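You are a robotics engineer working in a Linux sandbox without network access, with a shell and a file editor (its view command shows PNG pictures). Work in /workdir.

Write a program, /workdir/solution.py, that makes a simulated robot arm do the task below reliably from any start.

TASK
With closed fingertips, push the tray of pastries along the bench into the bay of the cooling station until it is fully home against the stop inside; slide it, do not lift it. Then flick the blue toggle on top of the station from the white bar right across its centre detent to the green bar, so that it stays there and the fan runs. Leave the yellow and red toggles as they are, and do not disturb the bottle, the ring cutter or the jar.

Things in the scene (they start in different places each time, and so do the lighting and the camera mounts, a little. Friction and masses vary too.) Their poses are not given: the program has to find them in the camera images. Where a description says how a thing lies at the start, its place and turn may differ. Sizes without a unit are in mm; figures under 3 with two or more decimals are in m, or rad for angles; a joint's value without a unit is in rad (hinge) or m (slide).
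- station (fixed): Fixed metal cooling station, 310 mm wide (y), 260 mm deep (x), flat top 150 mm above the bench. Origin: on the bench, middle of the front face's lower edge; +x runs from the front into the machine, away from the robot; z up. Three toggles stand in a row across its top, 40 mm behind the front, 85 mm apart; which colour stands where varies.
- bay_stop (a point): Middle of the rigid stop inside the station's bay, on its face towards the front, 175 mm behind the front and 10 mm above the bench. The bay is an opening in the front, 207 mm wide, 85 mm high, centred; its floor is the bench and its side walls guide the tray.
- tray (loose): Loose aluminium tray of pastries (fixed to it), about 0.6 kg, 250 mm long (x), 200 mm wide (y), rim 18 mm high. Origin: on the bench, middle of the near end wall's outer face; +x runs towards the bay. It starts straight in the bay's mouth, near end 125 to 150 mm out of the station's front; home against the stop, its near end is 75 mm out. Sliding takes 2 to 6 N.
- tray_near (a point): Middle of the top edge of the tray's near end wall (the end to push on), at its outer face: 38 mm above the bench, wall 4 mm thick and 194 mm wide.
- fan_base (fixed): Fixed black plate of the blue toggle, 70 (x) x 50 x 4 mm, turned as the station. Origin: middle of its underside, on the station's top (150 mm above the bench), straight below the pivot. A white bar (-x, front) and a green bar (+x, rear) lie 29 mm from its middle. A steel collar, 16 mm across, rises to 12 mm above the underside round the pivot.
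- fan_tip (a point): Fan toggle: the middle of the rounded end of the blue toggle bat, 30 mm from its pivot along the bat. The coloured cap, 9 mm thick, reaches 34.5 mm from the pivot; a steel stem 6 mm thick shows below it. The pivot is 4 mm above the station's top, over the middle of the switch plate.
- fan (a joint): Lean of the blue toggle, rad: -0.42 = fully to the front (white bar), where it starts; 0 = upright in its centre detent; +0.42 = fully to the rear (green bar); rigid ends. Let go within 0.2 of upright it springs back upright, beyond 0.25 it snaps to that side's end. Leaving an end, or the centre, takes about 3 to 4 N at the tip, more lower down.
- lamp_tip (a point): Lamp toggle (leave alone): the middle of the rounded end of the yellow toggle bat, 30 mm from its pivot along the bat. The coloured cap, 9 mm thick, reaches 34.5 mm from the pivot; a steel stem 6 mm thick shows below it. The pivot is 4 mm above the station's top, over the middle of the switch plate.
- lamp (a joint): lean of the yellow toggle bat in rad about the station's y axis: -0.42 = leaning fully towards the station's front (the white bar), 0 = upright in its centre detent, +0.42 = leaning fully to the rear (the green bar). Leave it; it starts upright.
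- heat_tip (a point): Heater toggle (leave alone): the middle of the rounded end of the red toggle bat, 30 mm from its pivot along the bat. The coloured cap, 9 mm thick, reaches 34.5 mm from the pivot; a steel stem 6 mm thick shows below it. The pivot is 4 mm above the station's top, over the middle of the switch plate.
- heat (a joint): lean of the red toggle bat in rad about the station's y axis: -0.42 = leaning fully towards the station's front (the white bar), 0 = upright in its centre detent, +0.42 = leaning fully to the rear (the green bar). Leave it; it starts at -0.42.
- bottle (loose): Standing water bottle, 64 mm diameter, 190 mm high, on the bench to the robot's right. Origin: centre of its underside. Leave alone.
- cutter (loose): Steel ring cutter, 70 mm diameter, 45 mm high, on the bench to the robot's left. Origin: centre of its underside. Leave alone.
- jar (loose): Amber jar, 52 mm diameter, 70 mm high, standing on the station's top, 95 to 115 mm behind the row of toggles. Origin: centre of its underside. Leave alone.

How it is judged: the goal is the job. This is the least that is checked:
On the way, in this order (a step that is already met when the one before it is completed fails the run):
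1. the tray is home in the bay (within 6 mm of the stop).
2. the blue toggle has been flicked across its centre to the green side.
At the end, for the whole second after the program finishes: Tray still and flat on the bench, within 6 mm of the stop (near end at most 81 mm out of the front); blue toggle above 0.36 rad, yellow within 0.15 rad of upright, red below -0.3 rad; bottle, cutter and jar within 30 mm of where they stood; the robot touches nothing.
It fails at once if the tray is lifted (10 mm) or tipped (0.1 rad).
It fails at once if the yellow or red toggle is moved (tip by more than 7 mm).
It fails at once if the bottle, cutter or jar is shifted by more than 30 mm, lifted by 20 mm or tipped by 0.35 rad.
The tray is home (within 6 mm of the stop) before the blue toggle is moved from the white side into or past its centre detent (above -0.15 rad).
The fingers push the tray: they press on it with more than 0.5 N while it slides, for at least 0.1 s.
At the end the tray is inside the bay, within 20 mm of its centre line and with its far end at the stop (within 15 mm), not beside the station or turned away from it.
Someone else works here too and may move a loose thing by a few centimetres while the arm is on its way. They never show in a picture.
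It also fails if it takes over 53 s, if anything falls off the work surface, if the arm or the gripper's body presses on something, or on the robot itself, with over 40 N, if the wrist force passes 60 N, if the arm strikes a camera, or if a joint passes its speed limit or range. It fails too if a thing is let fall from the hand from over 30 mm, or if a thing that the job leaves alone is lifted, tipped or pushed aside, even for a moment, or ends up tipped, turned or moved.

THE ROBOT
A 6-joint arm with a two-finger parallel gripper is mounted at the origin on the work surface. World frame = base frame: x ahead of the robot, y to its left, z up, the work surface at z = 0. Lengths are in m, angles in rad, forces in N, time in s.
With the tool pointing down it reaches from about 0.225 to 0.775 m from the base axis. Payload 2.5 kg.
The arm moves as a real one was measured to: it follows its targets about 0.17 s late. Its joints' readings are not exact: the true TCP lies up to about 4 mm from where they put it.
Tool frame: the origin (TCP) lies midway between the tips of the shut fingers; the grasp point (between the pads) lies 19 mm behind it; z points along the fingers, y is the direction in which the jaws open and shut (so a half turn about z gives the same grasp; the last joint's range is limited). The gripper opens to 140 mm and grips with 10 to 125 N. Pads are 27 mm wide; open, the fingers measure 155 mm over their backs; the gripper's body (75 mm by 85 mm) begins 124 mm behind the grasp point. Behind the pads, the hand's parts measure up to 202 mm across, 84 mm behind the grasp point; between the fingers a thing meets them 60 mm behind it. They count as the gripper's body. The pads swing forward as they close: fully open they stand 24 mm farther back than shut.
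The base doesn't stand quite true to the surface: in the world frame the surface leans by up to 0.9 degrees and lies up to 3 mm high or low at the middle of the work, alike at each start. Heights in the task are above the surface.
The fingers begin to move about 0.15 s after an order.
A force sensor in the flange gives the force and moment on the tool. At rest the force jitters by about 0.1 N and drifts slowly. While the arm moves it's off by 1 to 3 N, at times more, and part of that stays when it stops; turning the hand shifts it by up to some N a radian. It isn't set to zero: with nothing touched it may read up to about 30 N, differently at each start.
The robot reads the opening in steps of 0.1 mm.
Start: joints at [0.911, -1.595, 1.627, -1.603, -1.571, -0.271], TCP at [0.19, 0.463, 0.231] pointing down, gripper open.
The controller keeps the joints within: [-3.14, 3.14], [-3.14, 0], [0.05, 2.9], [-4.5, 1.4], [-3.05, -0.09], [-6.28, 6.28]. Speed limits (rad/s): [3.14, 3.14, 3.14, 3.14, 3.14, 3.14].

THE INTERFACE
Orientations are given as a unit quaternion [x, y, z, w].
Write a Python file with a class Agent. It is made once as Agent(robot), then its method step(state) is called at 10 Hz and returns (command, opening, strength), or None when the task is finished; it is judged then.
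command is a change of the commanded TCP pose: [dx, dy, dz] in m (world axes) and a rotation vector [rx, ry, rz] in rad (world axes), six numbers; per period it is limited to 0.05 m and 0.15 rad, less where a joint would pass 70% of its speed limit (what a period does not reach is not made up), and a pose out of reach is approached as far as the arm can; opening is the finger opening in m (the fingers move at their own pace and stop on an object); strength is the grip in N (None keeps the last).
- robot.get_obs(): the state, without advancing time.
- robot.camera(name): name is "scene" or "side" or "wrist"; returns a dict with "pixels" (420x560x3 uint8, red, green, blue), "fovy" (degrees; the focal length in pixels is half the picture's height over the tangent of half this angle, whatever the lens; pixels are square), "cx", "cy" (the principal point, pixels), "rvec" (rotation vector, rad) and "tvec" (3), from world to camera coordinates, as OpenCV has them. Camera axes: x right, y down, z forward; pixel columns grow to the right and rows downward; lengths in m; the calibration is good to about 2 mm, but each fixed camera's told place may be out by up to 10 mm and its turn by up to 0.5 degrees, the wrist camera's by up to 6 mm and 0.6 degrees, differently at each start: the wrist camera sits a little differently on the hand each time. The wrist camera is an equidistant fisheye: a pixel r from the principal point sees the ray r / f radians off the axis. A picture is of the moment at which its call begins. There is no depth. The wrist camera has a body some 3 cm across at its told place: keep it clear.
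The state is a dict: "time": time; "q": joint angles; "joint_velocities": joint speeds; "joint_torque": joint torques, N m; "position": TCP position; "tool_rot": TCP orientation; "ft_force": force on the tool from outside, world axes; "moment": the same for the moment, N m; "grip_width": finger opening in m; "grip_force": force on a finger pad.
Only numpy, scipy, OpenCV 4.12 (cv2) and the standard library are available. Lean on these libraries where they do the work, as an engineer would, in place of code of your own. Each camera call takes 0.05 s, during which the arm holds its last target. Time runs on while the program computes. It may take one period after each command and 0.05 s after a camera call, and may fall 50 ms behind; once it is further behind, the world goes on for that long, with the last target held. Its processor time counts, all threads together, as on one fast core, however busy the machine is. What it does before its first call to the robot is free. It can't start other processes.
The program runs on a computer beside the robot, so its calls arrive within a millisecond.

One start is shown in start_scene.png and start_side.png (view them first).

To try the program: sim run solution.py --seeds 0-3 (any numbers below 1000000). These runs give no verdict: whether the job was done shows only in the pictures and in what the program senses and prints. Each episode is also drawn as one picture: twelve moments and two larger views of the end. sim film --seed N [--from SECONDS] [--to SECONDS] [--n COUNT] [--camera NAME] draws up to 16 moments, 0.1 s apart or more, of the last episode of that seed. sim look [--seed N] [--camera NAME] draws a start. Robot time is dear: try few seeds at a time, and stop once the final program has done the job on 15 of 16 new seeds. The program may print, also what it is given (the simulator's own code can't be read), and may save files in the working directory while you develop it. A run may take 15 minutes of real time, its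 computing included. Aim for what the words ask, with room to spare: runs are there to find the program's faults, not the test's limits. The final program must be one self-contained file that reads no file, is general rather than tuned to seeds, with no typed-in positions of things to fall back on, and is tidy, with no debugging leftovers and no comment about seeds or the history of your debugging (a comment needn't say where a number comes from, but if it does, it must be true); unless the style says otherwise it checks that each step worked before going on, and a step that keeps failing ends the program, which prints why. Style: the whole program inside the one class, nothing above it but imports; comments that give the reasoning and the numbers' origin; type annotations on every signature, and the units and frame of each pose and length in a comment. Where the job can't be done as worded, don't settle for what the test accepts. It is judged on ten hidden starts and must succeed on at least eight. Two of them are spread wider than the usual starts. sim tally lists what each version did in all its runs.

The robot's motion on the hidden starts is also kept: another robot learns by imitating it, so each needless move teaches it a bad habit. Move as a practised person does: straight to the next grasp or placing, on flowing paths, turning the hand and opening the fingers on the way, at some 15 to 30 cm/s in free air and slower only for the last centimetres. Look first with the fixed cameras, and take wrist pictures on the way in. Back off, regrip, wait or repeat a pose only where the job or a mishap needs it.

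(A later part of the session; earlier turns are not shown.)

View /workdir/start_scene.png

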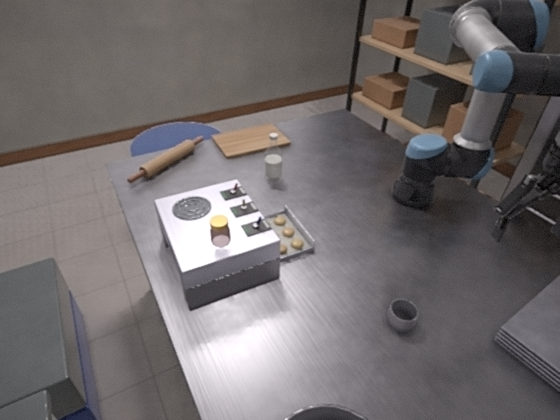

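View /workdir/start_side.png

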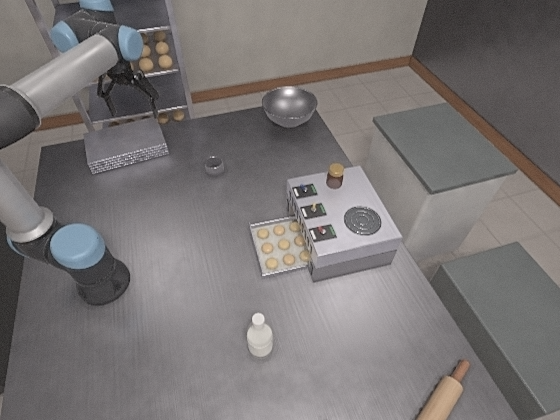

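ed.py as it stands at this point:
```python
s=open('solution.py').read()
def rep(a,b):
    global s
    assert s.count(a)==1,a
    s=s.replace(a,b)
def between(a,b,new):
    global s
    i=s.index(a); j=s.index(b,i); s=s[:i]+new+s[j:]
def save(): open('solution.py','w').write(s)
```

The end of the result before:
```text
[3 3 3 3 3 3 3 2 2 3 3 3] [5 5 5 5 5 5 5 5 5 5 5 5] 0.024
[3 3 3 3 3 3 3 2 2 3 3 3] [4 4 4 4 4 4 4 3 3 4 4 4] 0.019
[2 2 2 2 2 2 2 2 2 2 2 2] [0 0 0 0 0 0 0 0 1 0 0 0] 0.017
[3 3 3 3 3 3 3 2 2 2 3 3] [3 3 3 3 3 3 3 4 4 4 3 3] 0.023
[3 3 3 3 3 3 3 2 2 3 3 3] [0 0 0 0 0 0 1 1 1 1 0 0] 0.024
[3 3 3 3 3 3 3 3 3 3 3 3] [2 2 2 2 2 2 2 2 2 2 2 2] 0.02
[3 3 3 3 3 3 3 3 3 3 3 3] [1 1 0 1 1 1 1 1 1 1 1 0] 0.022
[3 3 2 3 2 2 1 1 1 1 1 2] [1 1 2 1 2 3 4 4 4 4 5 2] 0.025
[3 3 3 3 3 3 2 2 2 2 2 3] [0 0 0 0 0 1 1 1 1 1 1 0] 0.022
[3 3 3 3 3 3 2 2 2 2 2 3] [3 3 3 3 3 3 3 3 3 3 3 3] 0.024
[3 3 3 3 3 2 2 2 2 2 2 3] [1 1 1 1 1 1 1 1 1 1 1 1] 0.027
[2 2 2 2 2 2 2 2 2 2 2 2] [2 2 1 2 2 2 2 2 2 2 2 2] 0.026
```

```bash
cd /workdir; cat solution.py; awk 'length>100' solution.py
```

```text
from collections.abc import Callable, Iterator
from itertools import compress
from typing import Any

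import cv2
import numpy as np
from numpy.typing import ArrayLike
from scipy.interpolate import BPoly
from scipy.spatial.transform import Rotation


class Agent:
    """Pushes the tray home, then flicks the blue toggle to the green bar.

    The fixed cameras find the station roughly, wrist pictures taken on the way
    refine it, and the two rigid ends (bay stop, toggle end) are found by touch.
    The job is a generator that yields one command per control period.

    Units are m, rad, s and N throughout. There are two frames:
      world:   the robot's base frame.
      station: origin on the bench under the middle of the front face, x into
               the machine, y to the left, z up. It is taken as level: the bench
               leans by under a degree, which the margins below allow for.
    """

    # Geometry from the task description (m, station frame; leans in rad).
    TOP_Z = 0.150
    PLATE_Z = 0.154  # the plates' upper face, which is also the pivots' height
    PIVOT_X = 0.040
    SLOTS_Y = (-0.085, 0.0, 0.085)
    END_LEAN = 0.42
    HOME_X = -0.075  # the tray's near end when it is against the stop
    HOME_TOLERANCE = 0.006

    # Geometry measured in wrist pictures (m).
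    TIP_HALF = 0.0075  # TCP to the back of the leading pad, fingers shut
    PASTRY_AREA = np.pi * 0.020 ** 2  # m^2, seen from above
    PASTRY_Z = 0.012  # above the bench
    PASTRY_SETBACK = 0.038  # tray's near end to the centres of the first row
    # Outline of the shut hand in the wrist picture (pixels), with a margin for the mount.
    HAND_OUTLINE = np.array([[258, 212], [302, 212], [310, 245], [345, 250], [505, 350],
                             [505, 420], [55, 420], [55, 350], [215, 250], [250, 235]], np.int32)

    # The jaws lie along the push, so the flat 27 mm back of a pad meets both the tray
    # and the toggle. Leaning the fingers 12 degrees forward keeps the knuckles off the
    # station and brings the plates into the wrist picture. (Tool to station frame.)
    HAND_TURN = (Rotation.from_euler("y", -12, degrees=True)
                 * Rotation.from_matrix([[0, 1, 0], [1, 0, 0], [0, 0, -1]]))
    GRIP = 20.0  # N, holds the fingers shut

    # TCP heights (m, station frame).
    PUSH_Z = 0.020  # halfway up the tray's 38 mm wall
    FLICK_Z = TOP_Z + 0.023  # between the collar (12 mm) and the leaning cap's end (31 mm)
    CLEAR_Z = TOP_Z + 0.060  # above the toggles (38.5 mm)

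    PERIOD = 0.1  # s
    AIR_SPEED = 0.28  # m/s
    ACCELERATION = 0.5  # m/s^2
    # The stop is stiff (measured: some 10 N/mm) and the arm answers 0.17 s late,
    # so a rigid end has to be met at under a centimetre a second.
    CREEP_SPEED = 0.008  # m/s
    END_FORCE = 6.0  # N of extra resistance that mark a rigid end: twice the sensor's error
    BUMP_FORCE = 22.0  # N, well above sliding (6 N) or a detent plus the sensor's error
    CLEARLY_BLUE = 17.0  # grey levels; the blue cap has measured 20 to 85, the rest about 10
    ATTEMPTS = 3  # at some 12 s each, these fit into the time limit

    def __init__(self, robot: Any) -> None:
        self.robot = robot
        self.state: dict[str, Any] = {}
        self.job = self._job()
        self.pattern = self._plate_pattern()

        self.target = np.zeros(3)  # commanded TCP position (m, world)
        self.target_turn = Rotation.identity()  # commanded orientation (tool to world)
        self.speed = 0.0  # m/s along the current path
        self.idle_force = np.zeros(3)  # the sensor's reading with nothing touched (N, world)
        self.resistance: list[float] = []  # N against the station's +x, one per period

        self.origin = np.zeros(3)  # the station's origin as the cameras see it (m, world)
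        self.heading = Rotation.identity()  # station to world
        # From each good wrist picture: middle pivot x, y, z (m, world), yaw (rad), weight.
        self.fixes: list[np.ndarray] = []
        self.tray_x = 0.0  # the tray's near end (m, station)
        self.blueness = np.zeros(3)  # best evidence so far for each of SLOTS_Y
        self.stop_touch: np.ndarray | None = None  # TCP with the tray home (m, world)
        self.tray_home = False
        self.fan_on = False

    def step(self, state: dict[str, Any]) -> tuple[np.ndarray, float, float] | None:
        """Returns the next TCP change (m and rad, world) with the fingers shut."""
        self.state = state
        self.resistance.append(-self.heading.inv().apply(state["ft_force"])[0])
        command = next(self.job, None)
        return None if command is None else (command, 0.0, self.GRIP)

    # ------------------------------------------------------------------ the job

    def _job(self) -> Iterator[np.ndarray]:
        """Does whichever steps are still open; a step that fails raises RuntimeError."""
        self.target = np.array(self.state["position"])
        self.target_turn = Rotation.from_quat(self.state["tool_rot"])
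        self.idle_force = np.array(self.state["ft_force"])
        if not any(self._survey() for _ in range(self.ATTEMPTS)):
            print("Giving up: the fixed cameras do not show the station and the tray.")
            return
        for _ in range(self.ATTEMPTS):
            try:
                if not self.tray_home:
                    yield from self._push_tray()
                if not self.fan_on:
                    yield from self._flick_toggle()
            except RuntimeError as mishap:
                print(f"Step failed: {mishap}.")
                yield self._ease_off()
            yield from self._withdraw()
            if self._inspect():
                print("Done: the tray is home and the blue toggle is at the green bar.")
                return
        print(f"Giving up after {self.ATTEMPTS} attempts, for the reasons above.")

    def _push_tray(self) -> Iterator[np.ndarray]:
        """Swoops down in front of the tray and slides it along the bay's centre line."""
        def swoop() -> list[tuple[float, float, float]]:
            # Stays high while the plates come into view, comes down about 35 mm short
            # of the tray, and levels out into the push 15 mm short of it.
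            touch_x = self.tray_x - self.TIP_HALF
            return [(touch_x - 0.05, 0.05, 0.26), (touch_x - 0.04, 0.0, 0.20),
                    (touch_x - 0.05, 0.0, self.PUSH_Z), (touch_x - 0.015, 0.0, self.PUSH_Z)]

        self.stop_touch = None
        yield from self._glide(swoop, self.AIR_SPEED, 0.06, look=True)
        if not self.fixes:
            raise RuntimeError("the wrist camera did not find the switch plates")

        # The wrist camera places the stop to about 9 mm (6 mm mount, 0.6 degrees at
        # 0.3 m), so the creep covers a little more than that on either side.
        home_x, doubt = self.HOME_X - self.TIP_HALF, 0.011
        yield from self._glide(lambda: [(home_x - doubt, 0.0, self.PUSH_Z)],
                               0.08, self.CREEP_SPEED)
        yield from self._creep_to_end(home_x - 2 * doubt, home_x + doubt, "the tray's stop")
        self.stop_touch = np.array(self.state["position"])
        self.tray_x, self.tray_home = self.HOME_X, True
        yield self._ease_off()

    def _flick_toggle(self) -> Iterator[np.ndarray]:
        """Rises in front of the station and pushes the blue bat over to its rear end."""
        second, best = np.sort(self.blueness)[1:]
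        if best - second < self.CLEARLY_BLUE:
            raise RuntimeError("no toggle is clearly the blue one")
        slot_y = self.SLOTS_Y[self.blueness.argmax()]
        start_x, start_y, start_z = self._to_station(self.target)

        def flick_z() -> float:
            # The camera's height (good to 6 mm) and the bench's nominal one (3 mm, plus
            # 4 mm for the joints) err independently, so the fingers go halfway between.
            return self.FLICK_Z - self.origin[2] / 2

        def pivot_x() -> float:
            # TCP x (m, station) with the pad's back over the pivot. Touching the stop
            # measured this better than the camera can.
            return self._to_station(self.stop_touch)[0] - self.HOME_X + self.PIVOT_X

        def rise() -> list[tuple[float, float, float]]:
            # Leaves the tray backwards, clears the station's front edge, and ends level,
            # 15 mm short of the leaning cap (whose face is 17 mm before the pivot).
            back_x = min(start_x - 0.015, -0.05)
            return [(back_x, start_y, min(start_z + 0.03, self.CLEAR_Z)),
                    (back_x, slot_y, self.FLICK_Z + 0.04),
                    (-0.05, slot_y, flick_z()), (pivot_x() - 0.032, slot_y, flick_z())]

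        yield from self._glide(rise, self.AIR_SPEED, 0.05, look=True)
        if not self._tray_still_home():
            raise RuntimeError("the tray has to be home before the fan is switched on")

        # With the pad's edge 20 mm above the pivot, the bat snaps over (0.25 rad) when
        # the edge is 0.5 mm past the pivot and stands at its end when it is 4 mm past.
        # The centre detent (some 7 N at this height) feels like an end too, but it
        # lies 4.5 mm before the pivot, so only what comes after the pivot counts.
        yield from self._glide(lambda: [(pivot_x() - 0.002, slot_y, flick_z())],
                               0.05, self.CREEP_SPEED)
        yield from self._creep_to_end(pivot_x(), pivot_x() + 0.012, "the toggle's rear end")
        yield self._ease_off()

    def _withdraw(self) -> Iterator[np.ndarray]:
        """Takes the hand back and up, clear of everything, and lets it come to rest."""
        x, y, _ = self._to_station(self.state["position"])
        z = self._to_station(self.target)[2]
        yield from self._glide(lambda: [(x - 0.015, y, z), (x - 0.03, y, self.CLEAR_Z)],
                               self.AIR_SPEED, 0.0)
        for _ in range(2):  # the arm's lag
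            yield self._command(self.target)

    def _tray_still_home(self) -> bool:
        """Reopens the push if the latest wrist picture shows the tray short of the stop."""
        short = self.HOME_X - self.tray_x  # m
        if short > self.HOME_TOLERANCE:
            print(f"The tray stands {short * 1000:.0f} mm short of the stop.")
            self.tray_home = False
        return self.tray_home

    def _inspect(self) -> bool:
        """Whether a fresh wrist picture shows the blue bat at its rear end and the tray home."""
        picture = self._look()
        slot_y = self.SLOTS_Y[self.blueness.argmax()]
        self.fan_on = self._cap_blueness(picture, slot_y, self.END_LEAN) > self.CLEARLY_BLUE
        if not self.fan_on:
            print("The blue toggle is not at the green bar.")
        return self._tray_still_home() and self.fan_on

    # ------------------------------------------------------------------- motion

    def _command(self, target: np.ndarray, turn: Rotation | None = None) -> np.ndarray:
        """Returns the change that puts the commanded TCP at target (m, world) and turn."""
        turn = self.target_turn if turn is None else turn
        change = np.r_[target - self.target, (turn * self.target_turn.inv()).as_rotvec()]
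        self.target, self.target_turn = target, turn
        return change

    def _glide(self, route: Callable[[], list[tuple[float, float, float]]], top_speed: float,
               end_speed: float, look: bool = False) -> Iterator[np.ndarray]:
        """Follows a Bezier curve from the present target, turning the hand on the way.

        route gives the remaining control points (m, station). It is read anew each
        period, so that the curve bends to what the wrist pictures show. Speeds in m/s.
        """
        start, start_turn = self.target, self.target_turn
        knots = np.linspace(0.0, 1.0, 200)
        points = np.vstack([start, self._to_world(np.array(route()))])
        progress, periods = 0.0, 0
        while progress < 1.0:
            # A move that starts from a contact needs the arm's lag to get free of it.
            if periods >= 3 and self._bumped():
                raise RuntimeError("the hand met something unexpected")
            # A picture holds the arm for 0.05 s; one every third period keeps the flow.
            if look and periods % 3 == 0 and self._worth_looking():
                self._look()
            periods += 1

            # Corrections are blended in, so that they do not jerk the arm.
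            points[1:] += 0.5 * (self._to_world(np.array(route())) - points[1:])
            curve = BPoly(points[:, None, :], [0.0, 1.0])
            arc = np.r_[0.0, np.cumsum(np.linalg.norm(np.diff(curve(knots), axis=0), axis=1))]
            covered = np.interp(progress, knots, arc)
            gain = self.ACCELERATION * self.PERIOD
            braking = np.sqrt(end_speed ** 2 + self.ACCELERATION * (arc[-1] - covered))
            self.speed = min(self.speed + gain, top_speed, braking)
            covered += self.speed * self.PERIOD
            if arc[-1] - covered < self.speed * self.PERIOD / 2:
                covered = arc[-1]  # a tiny last step would put a hitch before the next move
            progress = np.interp(covered, arc, knots)

            # The turn is complete after 60% of the way, eased at both ends.
            share = np.sin(np.pi / 2 * min(1.0, covered / (0.6 * arc[-1]))) ** 2
            swing = (self.heading * self.HAND_TURN * start_turn.inv()).as_rotvec()
            yield self._command(curve(progress), Rotation.from_rotvec(share * swing) * start_turn)
        self.speed = end_speed

    def _creep_to_end(self, from_x: float, to_x: float, name: str) -> Iterator[np.ndarray]:
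        """Creeps forward to a rigid end expected between two TCP x values (m, station)."""
        advance = self.heading.apply([self.CREEP_SPEED * self.PERIOD, 0.0, 0.0])
        while True:
            x = self._to_station(self.state["position"])[0]
            # The recent median holds both the sensor's offset and the sliding friction.
            rise = self.resistance[-1] - np.median(self.resistance[-7:])
            if x > from_x and rise > self.END_FORCE:
                return
            if x > to_x or self._bumped():
                raise RuntimeError(f"the fingers did not find {name} where expected")
            yield self._command(self.target + advance)

    def _bumped(self) -> bool:
        """Whether the force on the hand is more than the job itself explains."""
        return bool(np.linalg.norm(self.state["ft_force"] - self.idle_force) > self.BUMP_FORCE)

    def _ease_off(self) -> np.ndarray:
        """Cancels the target's lead over the arm and backs it 2 mm out of the contact."""
        self.speed = 0.0
        lead = self.target - self.state["position"]
        return self._command(self.target - lead * min(1.0, 0.045 / (np.linalg.norm(lead) + 1e-9))
                             - self.heading.apply([0.002, 0.0, 0.0]))

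    def _to_world(self, points: np.ndarray) -> np.ndarray:
        """Station frame to world (m)."""
        return points @ self.heading.as_matrix().T + self.origin

    def _to_station(self, points: np.ndarray) -> np.ndarray:
        """World to station frame (m)."""
        return (points - self.origin) @ self.heading.as_matrix()

    # --------------------------------------------------------------- perception

    def _picture(self, name: str) -> dict[str, Any]:
        """Takes a picture and adds its camera matrix and a mask of the usable pixels."""
        picture = dict(self.robot.camera(name), fisheye=name == "wrist")
        height, width = picture["pixels"].shape[:2]
        focal = height / 2 / np.tan(np.radians(picture["fovy"]) / 2)
        picture["matrix"] = np.array([[focal, 0, picture["cx"]],
                                      [0, focal, picture["cy"]], [0, 0, 1]])
        picture["usable"] = np.full((height, width), 255, np.uint8)
        if name == "wrist":
            cv2.fillPoly(picture["usable"], [self.HAND_OUTLINE], 0)
        return picture

    @staticmethod
    def _sample(picture: dict[str, Any], points: np.ndarray) -> tuple[np.ndarray, np.ndarray]:
        """Returns the colours at a grid of points (m, world) and which of them are in view."""
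        project = cv2.fisheye.projectPoints if picture["fisheye"] else cv2.projectPoints
        pixels, _ = project(points.reshape(-1, 1, 3), picture["rvec"], picture["tvec"],
                            picture["matrix"], np.zeros(4))
        pixels = pixels.reshape(*points.shape[:2], 2).astype(np.float32)
        colours = cv2.remap(picture["pixels"], pixels, None, cv2.INTER_LINEAR)
        seen = cv2.remap(picture["usable"], pixels, None, cv2.INTER_NEAREST) > 0
        return colours.astype(np.float32), seen

    @staticmethod
    def _grid(corner: ArrayLike, size: ArrayLike, cell: float) -> np.ndarray:
        """Level grid of points (m, in the corner's frame); columns along x, rows along y."""
        rows, columns = np.mgrid[:round(size[1] / cell), :round(size[0] / cell)]
        return np.dstack([columns, rows, np.zeros_like(rows)]) * cell + np.array(corner)

    @staticmethod
    def _shade(colours: np.ndarray, seen: np.ndarray) -> np.ndarray:
        """Log brightness, which keeps the plates' contrast alike in shadow and in glare."""
        shade = np.log(cv2.cvtColor(colours, cv2.COLOR_RGB2GRAY) + 10)
        shade[~seen] = shade[seen].mean()
        return shade

    def _plate_pattern(self) -> np.ndarray:
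        """The row of plates from above in 1 mm cells, centred on the middle pivot."""
        x, y, _ = np.moveaxis(self._grid((-0.0395, -0.1295, 0.0), (0.08, 0.26), 0.001), 2, 0)
        y = np.abs(y[..., None] - self.SLOTS_Y).min(axis=2)
        pattern = np.ones(x.shape, np.float32)
        pattern[(np.abs(x) < 0.035) & (y < 0.025)] = 0.0
        # The bars measure about 8 by 31 mm in wrist pictures.
        pattern[(np.abs(x + 0.029) < 0.004) & (y < 0.015)] = 1.3
        pattern[(np.abs(x - 0.029) < 0.004) & (y < 0.015)] = 0.45
        pattern[np.hypot(x, y) < 0.008] = 0.6
        return pattern

    def _place_station(self, pivot: np.ndarray, yaw: float) -> None:
        """Sets the station frame from its middle pivot (m, world) and its yaw (rad)."""
        self.heading = Rotation.from_euler("z", yaw)
        self.origin = pivot - self.heading.apply([self.PIVOT_X, 0.0, self.PLATE_Z])

    def _survey(self) -> bool:
        """Finds the station and the tray with the fixed cameras."""
        side, scene = self._picture("side"), self._picture("scene")
        finds = np.array([self._search_plates(side), self._search_plates(scene)])
        # True matches have scored above 0.7 and clutter about 0.5 at most. The two views
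        # err by a centimetre each, so they are averaged when they show the same thing.
        best = finds[finds[:, 0].argmax()]
        if best[0] < 0.58:
            return False
        agreeing = np.linalg.norm(finds[:, 1:3] - best[1:3], axis=1) < 0.05
        for picture, (_, x, y, yaw) in compress(zip((side, scene), finds), agreeing):
            self._place_station(np.array([x, y, self.PLATE_Z]), yaw)
            self._note_colours(picture)
        _, x, y, yaw = finds[agreeing].mean(axis=0)
        self._place_station(np.array([x, y, self.PLATE_Z]), yaw)
        return self._find_tray(side)  # the station hides most of it from the scene camera

    def _search_plates(self, picture: dict[str, Any]) -> tuple[float, float, float, float]:
        """Searches the arm's reach; returns score, middle pivot x, y (m, world), yaw (rad)."""
        cell, corner = 0.004, (0.2, -0.5, self.PLATE_Z)
        view = self._shade(*self._sample(picture, self._grid(corner, (0.76, 1.0), cell)))
        pattern = cv2.resize(self.pattern, None, fx=0.25, fy=0.25, interpolation=cv2.INTER_AREA)
        middle = (np.array(pattern.shape[::-1]) - 1) / 2
        size = view.shape[::-1]
        finds = []
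        for yaw in np.arange(-0.9, 0.9, 0.04):
            turn = cv2.getRotationMatrix2D((size[0] / 2, size[1] / 2), np.degrees(yaw), 1.0)
            turned = cv2.warpAffine(view, turn, size, borderMode=cv2.BORDER_REPLICATE)
            _, score, _, at = cv2.minMaxLoc(
                cv2.matchTemplate(turned, pattern, cv2.TM_CCOEFF_NORMED))
            x, y = cv2.invertAffineTransform(turn) @ np.r_[at + middle, 1.0] * cell + corner[:2]
            finds.append((score, x, y, yaw))
        return max(finds)

    def _worth_looking(self) -> bool:
        """Whether the hand is near and high enough for a wrist picture to be of use."""
        x, y, z = self._to_station(self.state["position"])
        return bool(x > self.tray_x - 0.15 and abs(y) < 0.16 and z > self.PUSH_Z + 0.012)

    def _look(self) -> dict[str, Any]:
        """Takes a wrist picture and updates the station, the colours and the tray from it."""
        picture = self._picture("wrist")
        if self._refine_station(picture):
            self._note_colours(picture)
        self._find_tray(picture)
        return picture

    def _refine_station(self, picture: dict[str, Any]) -> bool:
        """Aligns the plate pattern with a wrist picture, if that shows enough of it."""
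        # The pattern's area with a rim for the fixed cameras' error: 38 mm, which is
        # under half the plates' pitch, so that no plate is taken for its neighbour.
        cell, rim = 0.001, 38
        size = np.array(self.pattern.shape[::-1])  # cells along x, y
        corner = np.r_[[self.PIVOT_X, 0.0] - ((size - 1) / 2 + rim) * cell, self.PLATE_Z]
        colours, seen = self._sample(
            picture, self._to_world(self._grid(corner, (size + 2 * rim) * cell, cell)))
        # About two plates have to show from front to back, or the fit can slide along x.
        in_view = seen[rim:-rim, rim:-rim].mean(axis=0).min()
        if in_view < 0.5:
            return False
        view = self._shade(colours, seen)
        at = cv2.minMaxLoc(cv2.matchTemplate(view, self.pattern, cv2.TM_CCOEFF_NORMED))[3]
        try:
            score, warp = cv2.findTransformECC(
                self.pattern, view, np.float32([[1, 0, at[0]], [0, 1, at[1]]]), cv2.MOTION_AFFINE,
                (cv2.TERM_CRITERIA_COUNT | cv2.TERM_CRITERIA_EPS, 15, 1e-4),
                seen.astype(np.uint8), 5)
        except cv2.error:  # no convergence
            return False

        # The row's direction gives the yaw. If it looks too large by some factor,
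        # it is nearer to the camera by that factor, which gives the height.
        across, row = warp[:, 0], warp[:, 1]
        scale = np.linalg.norm(row)
        # True matches have scored above 0.6; 5% in size is over a centimetre in height;
        # and plates stretched front to back have been matched to the wrong edges.
        if score < 0.5 or abs(scale - 1) > 0.05 or abs(np.linalg.norm(across) - 1) > 0.12:
            return False
        middle = warp @ np.r_[(size - 1) / 2, 1.0]
        apparent = self._to_world(corner + np.r_[middle, 0.0] * cell)
        eye = -Rotation.from_rotvec(picture["rvec"]).inv().apply(picture["tvec"])
        sight = (apparent - eye) / scale
        yaw = self.heading.as_rotvec()[2] + np.arctan2(-row[0], row[1])

        # Slanting views were some 3 mm off and steep ones 1 mm, so the steep ones count most.
        weight = (sight[2] / np.linalg.norm(sight)) ** 6 * in_view ** 2
        self.fixes.append(np.r_[eye + sight, yaw, weight])
        fixes = np.array(self.fixes)
        mean = np.average(fixes[:, :4], axis=0, weights=fixes[:, 4])
        self._place_station(mean[:3], mean[3])
        return True

    def _find_tray(self, picture: dict[str, Any]) -> bool:
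        """Locates the tray's near end from its first row of pastries, the only orange there."""
        cell, corner = 0.002, (-0.26, -0.11, self.PASTRY_Z)
        colours, seen = self._sample(picture,
                                     self._to_world(self._grid(corner, (0.27, 0.22), cell)))
        if not seen.any():
            return False
        red, _, blue = cv2.split(cv2.GaussianBlur(colours, (3, 3), 0))
        warmth = (red - blue) / (red + blue + 10)
        # The median is bare metal, so subtracting it removes the light's own tint.
        # Pastries have peaked at 0.15 or more above it; their edge lies at 0.6 of the peak.
        warmth = (warmth - np.median(warmth[seen])) * seen
        orange = (warmth > 0.6 * max(np.percentile(warmth, 99), 0.1)).astype(np.uint8)
        orange = cv2.morphologyEx(orange, cv2.MORPH_OPEN, np.ones((5, 5), np.uint8))
        count, labels, stats, centres = cv2.connectedComponentsWithStats(orange)
        share = stats[1:, cv2.CC_STAT_AREA] * cell ** 2 / self.PASTRY_AREA
        xs = centres[1:, 0] * cell + corner[0]
        # A pastry counts if it is whole, is in the nearest row seen, and the hand does
        # not hide the place 55 mm before it, where a still nearer row would lie.
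        hidden = cv2.dilate((~seen).astype(np.uint8), np.ones((3, 3), np.uint8)) > 0
        clipped = np.isin(np.arange(1, count), labels[hidden])
        columns, rows = np.rint(centres[1:] - [0.055 / cell, 0]).astype(int).clip(0).T
        first_row = (xs < xs[share > 0.3].min(initial=np.inf) + 0.02) & seen[rows, columns]
        whole = first_row & ~clipped & (share > 0.6) & (share < 1.5)
        if not whole.any():
            return False
        self.tray_x = float(np.median(xs[whole])) - self.PASTRY_SETBACK
        return True

    def _note_colours(self, picture: dict[str, Any]) -> None:
        """Looks for the blue cap in each slot, leaning to the front as it starts."""
        self.blueness = np.maximum(self.blueness, [
            self._cap_blueness(picture, y, -self.END_LEAN) for y in self.SLOTS_Y])

    def _cap_blueness(self, picture: dict[str, Any], slot_y: float, lean: float) -> float:
        """Grey levels by which a cap at slot_y (m, station) and lean (rad) is bluer than its plate.

        A difference against the plate outlasts both tinted light and the white veil of glare.
        """
        # Three lines along the cap's outer end, 3 mm apart, allow for the frame's error.
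        along = np.linspace(0.026, 0.032, 4)[:, None] * [np.sin(lean), 0.0, np.cos(lean)]
        lines = np.array([along + [self.PIVOT_X, slot_y + aside, self.PLATE_Z]
                          for aside in (-0.003, 0.0, 0.003)])
        plate = self._grid((self.PIVOT_X - 0.02, slot_y - 0.02, self.PLATE_Z), (0.04, 0.04), 0.004)
        on_cap, on_plate = (self._sample(picture, self._to_world(points))[0] @ [-1, 0, 1]
                            for points in (lines, plate))  # blue minus red
        return float(on_cap.mean(axis=1).max() - np.median(on_plate))
```

```bash
cd /workdir; python - <<'E'
from ed import *
between('''        """Returns the change that puts''',"    def _glide(",'''        """Returns the change that takes the commanded TCP towards target (m, world) and turn."""
        turn = self.target_turn if turn is None else turn
        shift, swing = target - self.target, (turn * self.target_turn.inv()).as_rotvec()
        # Staying inside the controller's limits (0.05 m, 0.15 rad a period) keeps
        # this record of the commanded pose equal to the controller's own.
        shift = shift / max(1.0, np.linalg.norm(shift) / 0.045)
        swing = swing / max(1.0, np.linalg.norm(swing) / 0.14)
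        self.target = self.target + shift
        self.target_turn = Rotation.from_rotvec(swing) * self.target_turn
        return np.r_[shift, swing]

''')
between('''        lead = self.target - self.state''',"    def _to_world(",'''        return self._command(self.state["position"] - self.heading.apply([0.002, 0.0, 0.0]))

''')
rep('''        # True matches have scored above 0.6; 5% in size is over a centimetre in height;
        # and plates stretched front to back have been matched to the wrong edges.''','''        # True matches score above 0.6; 5% in size is over a centimetre in height;
        # and a pattern stretched from front to back has locked onto the wrong edges.''')
rep("True matches have scored above 0.7 and","True matches score above 0.7 and")
rep("Pastries have peaked at 0.15 or more","Pastries peak at 0.15 or more")
rep("Slanting views were some 3 mm off and steep ones 1 mm, so the steep ones count most.","Slanting views scatter by some 3 mm and steep ones by 1 mm, so the steep count most.")
rep("the blue cap has measured 20 to 85","the blue cap measures 20 to 85")
rep('''        pattern = np.ones(x.shape''','''        # Rough shades: bare top 1, black plate 0, then white bar, green bar and collar.
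        pattern = np.ones(x.shape''')
rep('''        cell, corner = 0.004, (0.2''','''        # Cells of 4 mm match the pixels; a step of 0.04 rad moves an outer plate by about one.
        cell, corner = 0.004, (0.2''')
rep('''        cell, corner = 0.002, (-0.26''','''        # The strip of bench before the bay (m, station), as wide as the tray and as long.
        cell, corner = 0.002, (-0.26''')
rep('''        x, y, z = self._to_station(self.state["position"])
        return bool(''','''        # From farther away (m, station) the hand itself covers the tray and the plates.
        x, y, z = self._to_station(self.state["position"])
        return bool(''')
save()
E
sim run solution.py --seeds 1000-1003
```

```text
seed 1000: ran (10.56 s, 0.06 s of it while the program computed)
  peaks (forces smoothed over 0.04 s; joint_speed as a share of its limit): {'wrist_N': 18.6, 'joint_speed': 0.32}
  printed:
    Done: the tray is home and the blue toggle is at the green bar.
seed 1001: ran (10.97 s, 0.07 s of it while the program computed)
  peaks (forces smoothed over 0.04 s; joint_speed as a share of its limit): {'wrist_N': 22.02, 'joint_speed': 0.46}
  printed:
    Done: the tray is home and the blue toggle is at the green bar.
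seed 1002: ran (11.05 s, 0.05 s of it while the program computed)
  peaks (forces smoothed over 0.04 s; joint_speed as a share of its limit): {'wrist_N': 26.26, 'joint_speed': 0.39}
  printed:
    Done: the tray is home and the blue toggle is at the green bar.
seed 1003: ran (10.78 s, 0.08 s of it while the program computed)
  peaks (forces smoothed over 0.04 s; joint_speed as a share of its limit): {'wrist_N': 25.21, 'joint_speed': 0.42}
  printed:
    Done: the tray is home and the blue toggle is at the green bar.
seed 1000 drawn, picture: /workdir/pics/film_37_1000.png
seed 1001 drawn, picture: /workdir/pics/film_37_1001.png
seed 1002 drawn, picture: /workdir/pics/film_37_1002.png
seed 1003 drawn, picture: /workdir/pics/film_37_1003.png
4 run
```

```bash
cd /workdir; sim run solution.py --seeds 1004-1009 | grep -v 'printed\|drawn'; sim film --seed 1002 --from 7 --to 9.8 --n 12 --camera wrist
```

View /workdir/pics/film_37_1002.png

```text
seed 1004: ran (11.26 s, 0.06 s of it while the program computed)
  peaks (forces smoothed over 0.04 s; joint_speed as a share of its limit): {'wrist_N': 26.46, 'joint_speed': 0.39}
    Done: the tray is home and the blue toggle is at the green bar.
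seed 1005: ran (10.51 s, 0.06 s of it while the program computed)
  peaks (forces smoothed over 0.04 s; joint_speed as a share of its limit): {'wrist_N': 15.93, 'joint_speed': 0.42}
    Done: the tray is home and the blue toggle is at the green bar.
seed 1006: ran (11.02 s, 0.07 s of it while the program computed)
  peaks (forces smoothed over 0.04 s; joint_speed as a share of its limit): {'wrist_N': 18.5, 'joint_speed': 0.36}
    Done: the tray is home and the blue toggle is at the green bar.
seed 1007: ran (10.97 s, 0.07 s of it while the program computed)
  peaks (forces smoothed over 0.04 s; joint_speed as a share of its limit): {'wrist_N': 13.44, 'joint_speed': 0.35}
    Done: the tray is home and the blue toggle is at the green bar.
seed 1008: ran (10.8 s)
  peaks (forces smoothed over 0.04 s; joint_speed as a share of its limit): {'wrist_N': 17.4, 'joint_speed': 0.46}
    Done: the tray is home and the blue toggle is at the green bar.
seed 1009: ran (11.0 s)
  peaks (forces smoothed over 0.04 s; joint_speed as a share of its limit): {'wrist_N': 13.55, 'joint_speed': 0.31}
    Done: the tray is home and the blue toggle is at the green bar.
6 run
picture: /workdir/pics/part_0_1002.png
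```

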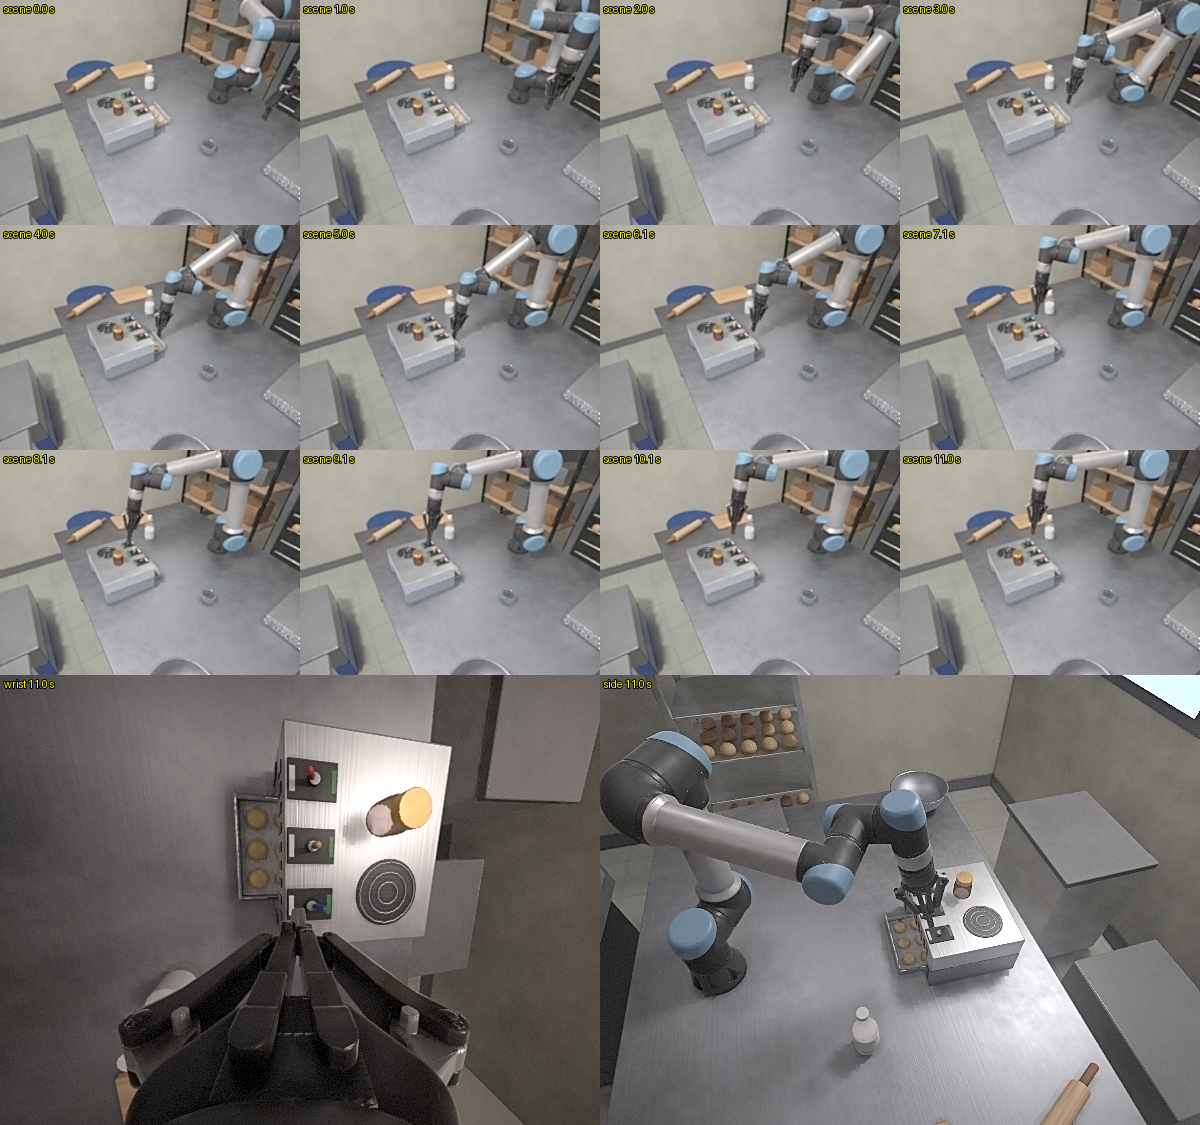

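```bash
cd /workdir; sim run solution.py --seeds 1010-1015 | grep -v 'printed\|drawn'; python - <<'E'
import cv2,glob,numpy as np
t=[];u=[]
for s in range(1000,1016):
    im=cv2.imread(glob.glob(f'pics/film_*_{s}.png')[0])
    a=cv2.resize(im[735:955,215:455],None,fx=2,fy=2,interpolation=cv2.INTER_CUBIC); cv2.putText(a,str(s),(4,20),0,.7,(0,255,255),2); t.append(a)
    u.append(np.hstack([im[40:190,60:230],im[490:640,960:1130]]))
cv2.imwrite('m.png',np.vstack([np.hstack(t[4*i:4*i+4]) for i in range(4)]))
cv2.imwrite('m2.png',cv2.resize(np.vstack([np.hstack(u[4*i:4*i+4]) for i in range(4)]),None,fx=1.45,fy=1.45,interpolation=cv2.INTER_CUBIC))
E
sim tally
```

View /workdir/m.png

View /workdir/m2.png

View /workdir/pics/part_0_1002.png

```text
seed 1010: ran (10.26 s, 0.06 s of it while the program computed)
  peaks (forces smoothed over 0.04 s; joint_speed as a share of its limit): {'wrist_N': 18.97, 'joint_speed': 0.49}
    Done: the tray is home and the blue toggle is at the green bar.
seed 1011: ran (10.85 s, 0.05 s of it while the program computed)
  peaks (forces smoothed over 0.04 s; joint_speed as a share of its limit): {'wrist_N': 14.69, 'joint_speed': 0.28}
    Done: the tray is home and the blue toggle is at the green bar.
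seed 1012: ran (11.37 s, 0.07 s of it while the program computed)
  peaks (forces smoothed over 0.04 s; joint_speed as a share of its limit): {'wrist_N': 24.65, 'joint_speed': 0.44}
    Done: the tray is home and the blue toggle is at the green bar.
seed 1013: ran (11.16 s, 0.06 s of it while the program computed)
  peaks (forces smoothed over 0.04 s; joint_speed as a share of its limit): {'wrist_N': 19.41, 'joint_speed': 0.36}
    Done: the tray is home and the blue toggle is at the green bar.
seed 1014: ran (11.3 s)
  peaks (forces smoothed over 0.04 s; joint_speed as a share of its limit): {'wrist_N': 25.9, 'joint_speed': 0.49}
    Done: the tray is home and the blue toggle is at the green bar.
seed 1015: ran (10.6 s)
  peaks (forces smoothed over 0.04 s; joint_speed as a share of its limit): {'wrist_N': 21.95, 'joint_speed': 0.31}
    Done: the tray is home and the blue toggle is at the green bar.
6 run
version 1, probe.py: 2 runs, on seeds 0-1; peak wrist force 0 N, highest fall 0 mm, largest shift of a thing to be left alone 0 mm
version 2, probe.py: 18 runs, on seeds 2-19; peak wrist force 0 N, highest fall 0 mm, largest shift of a thing to be left alone 0 mm
version 3, ex.py: 1 runs, on seeds 0; peak wrist force 43 N, highest fall 0 mm, largest shift of a thing to be left alone 0 mm
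version 4, dbg.py: 1 runs, on seeds 0; peak wrist force 18 N, highest fall 0 mm, largest shift of a thing to be left alone 0 mm
version 5, dbg.py: 4 runs, on seeds 0-3; peak wrist force 25 N, highest fall 0 mm, largest shift of a thing to be left alone 0 mm
version 6, dbg.py: 6 runs, on seeds 12-14,16-18; peak wrist force 27 N, highest fall 0 mm, largest shift of a thing to be left alone 0 mm
version 7, mis.py: 1 runs, on seeds 5; peak wrist force 20 N, highest fall 0 mm, largest shift of a thing to be left alone 0 mm
version 8, solution.py as it stands: 16 runs, on seeds 1000-1015; peak wrist force 26 N, highest fall 0 mm, largest shift of a thing to be left alone 0 mm
```

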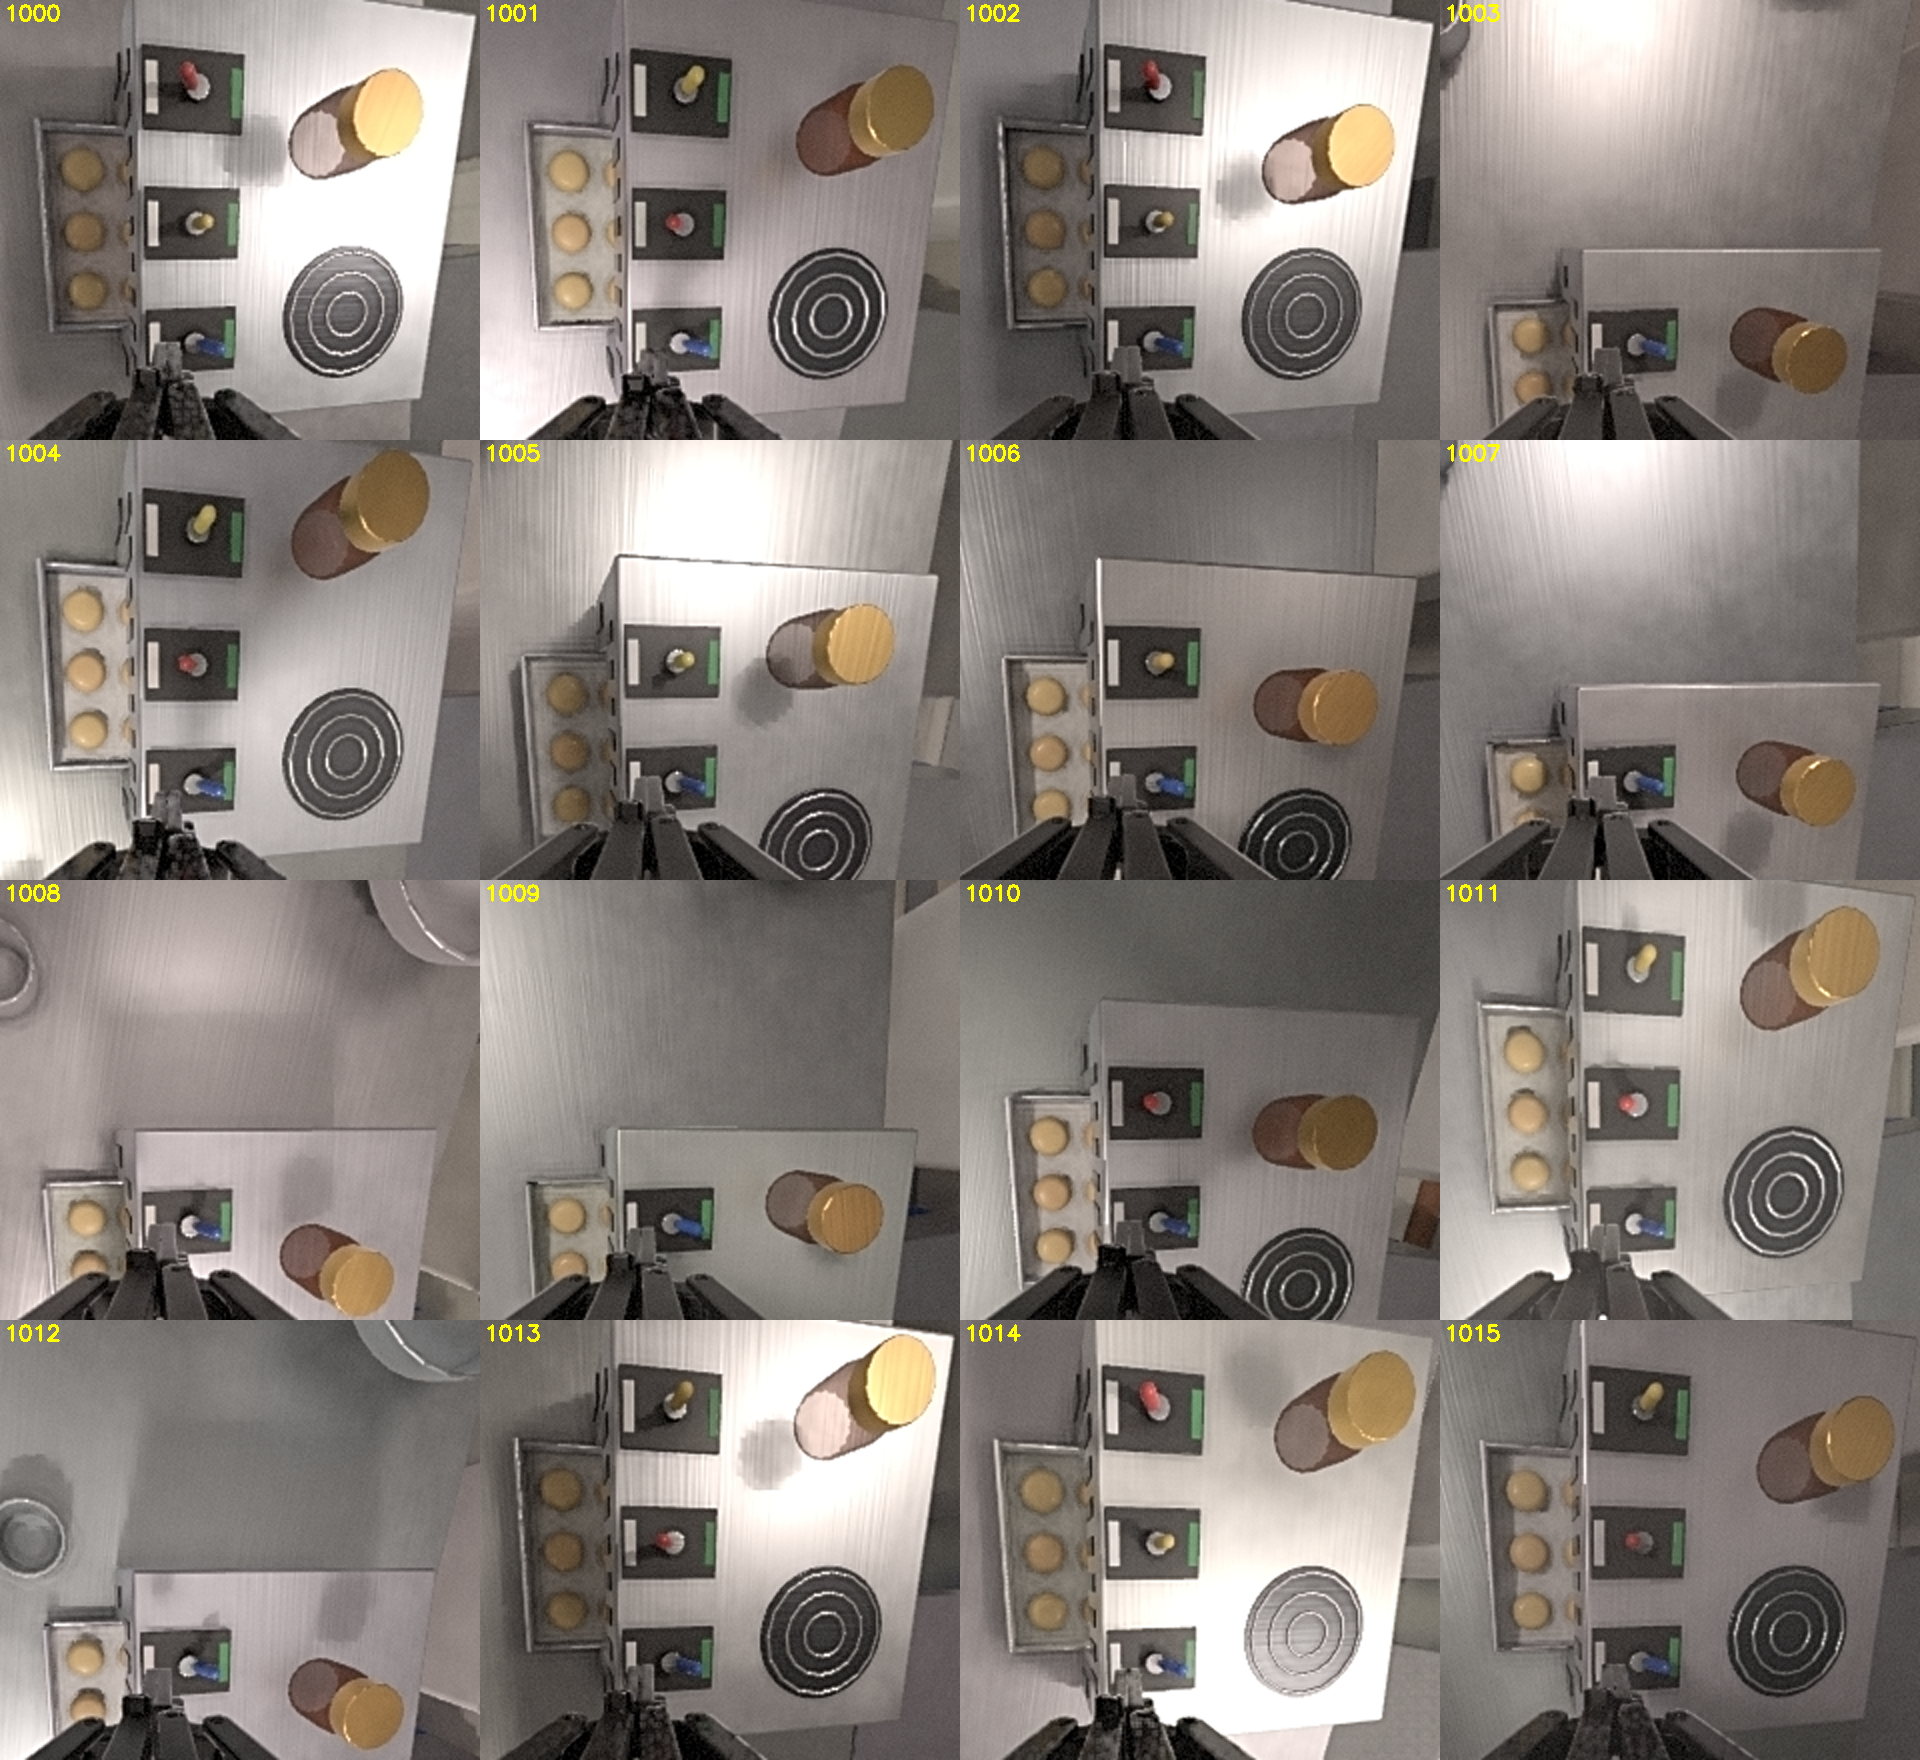

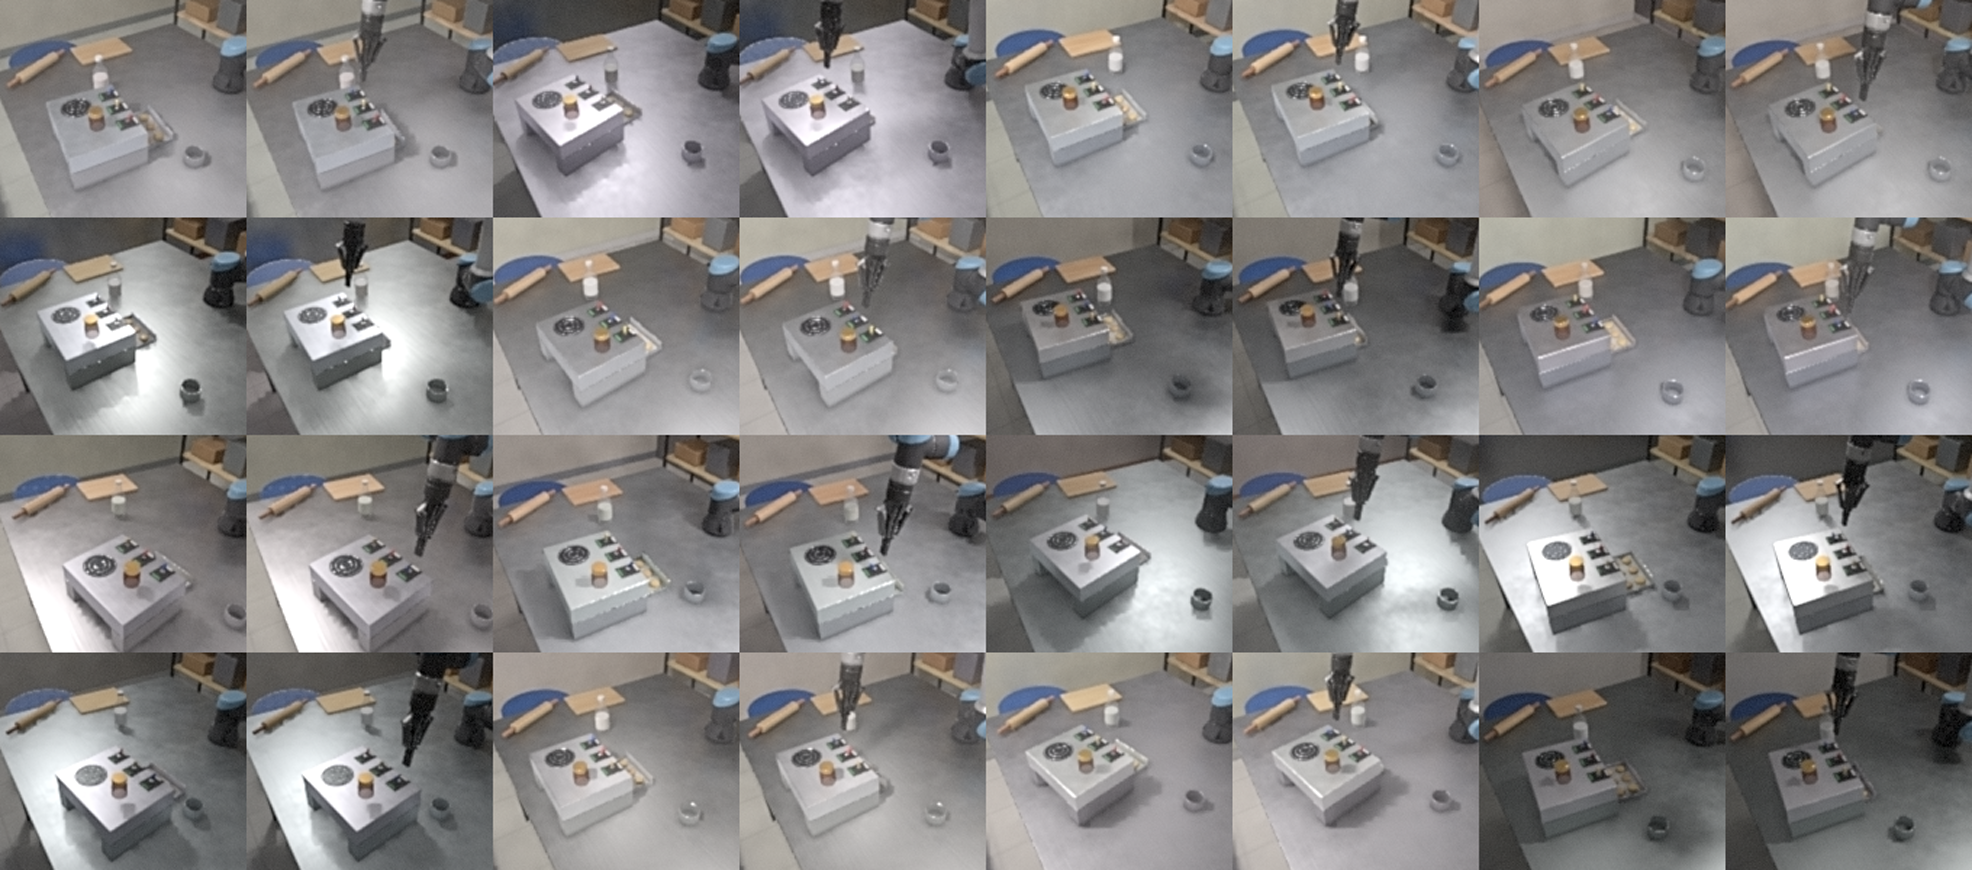

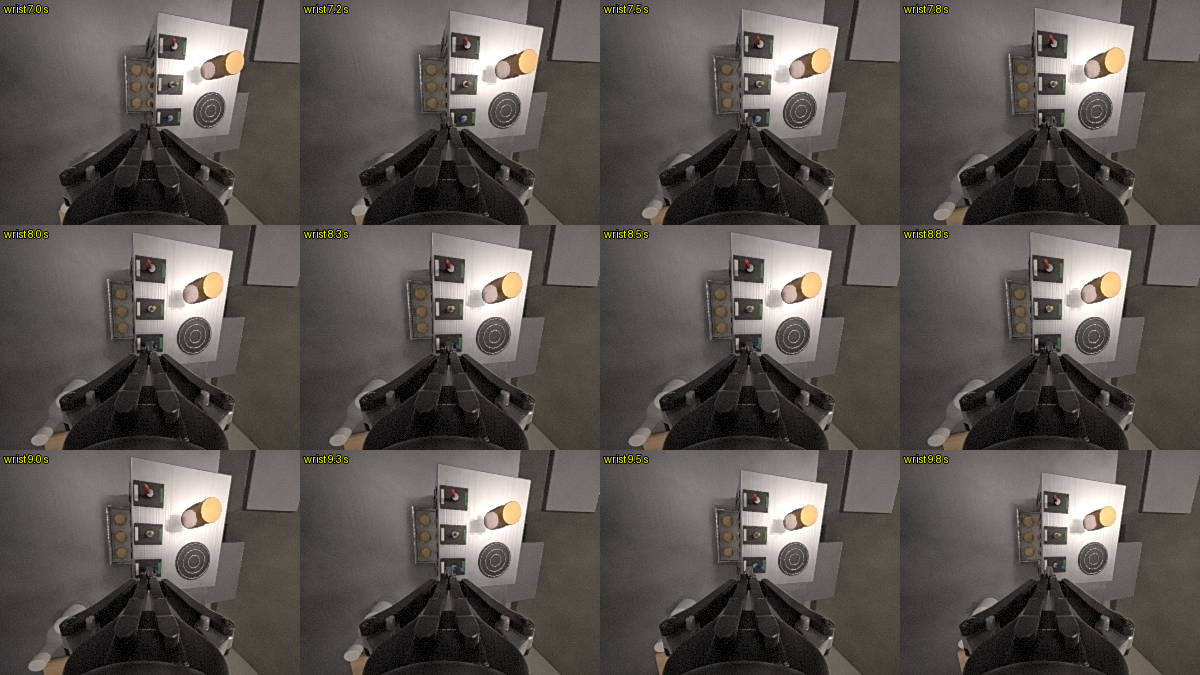

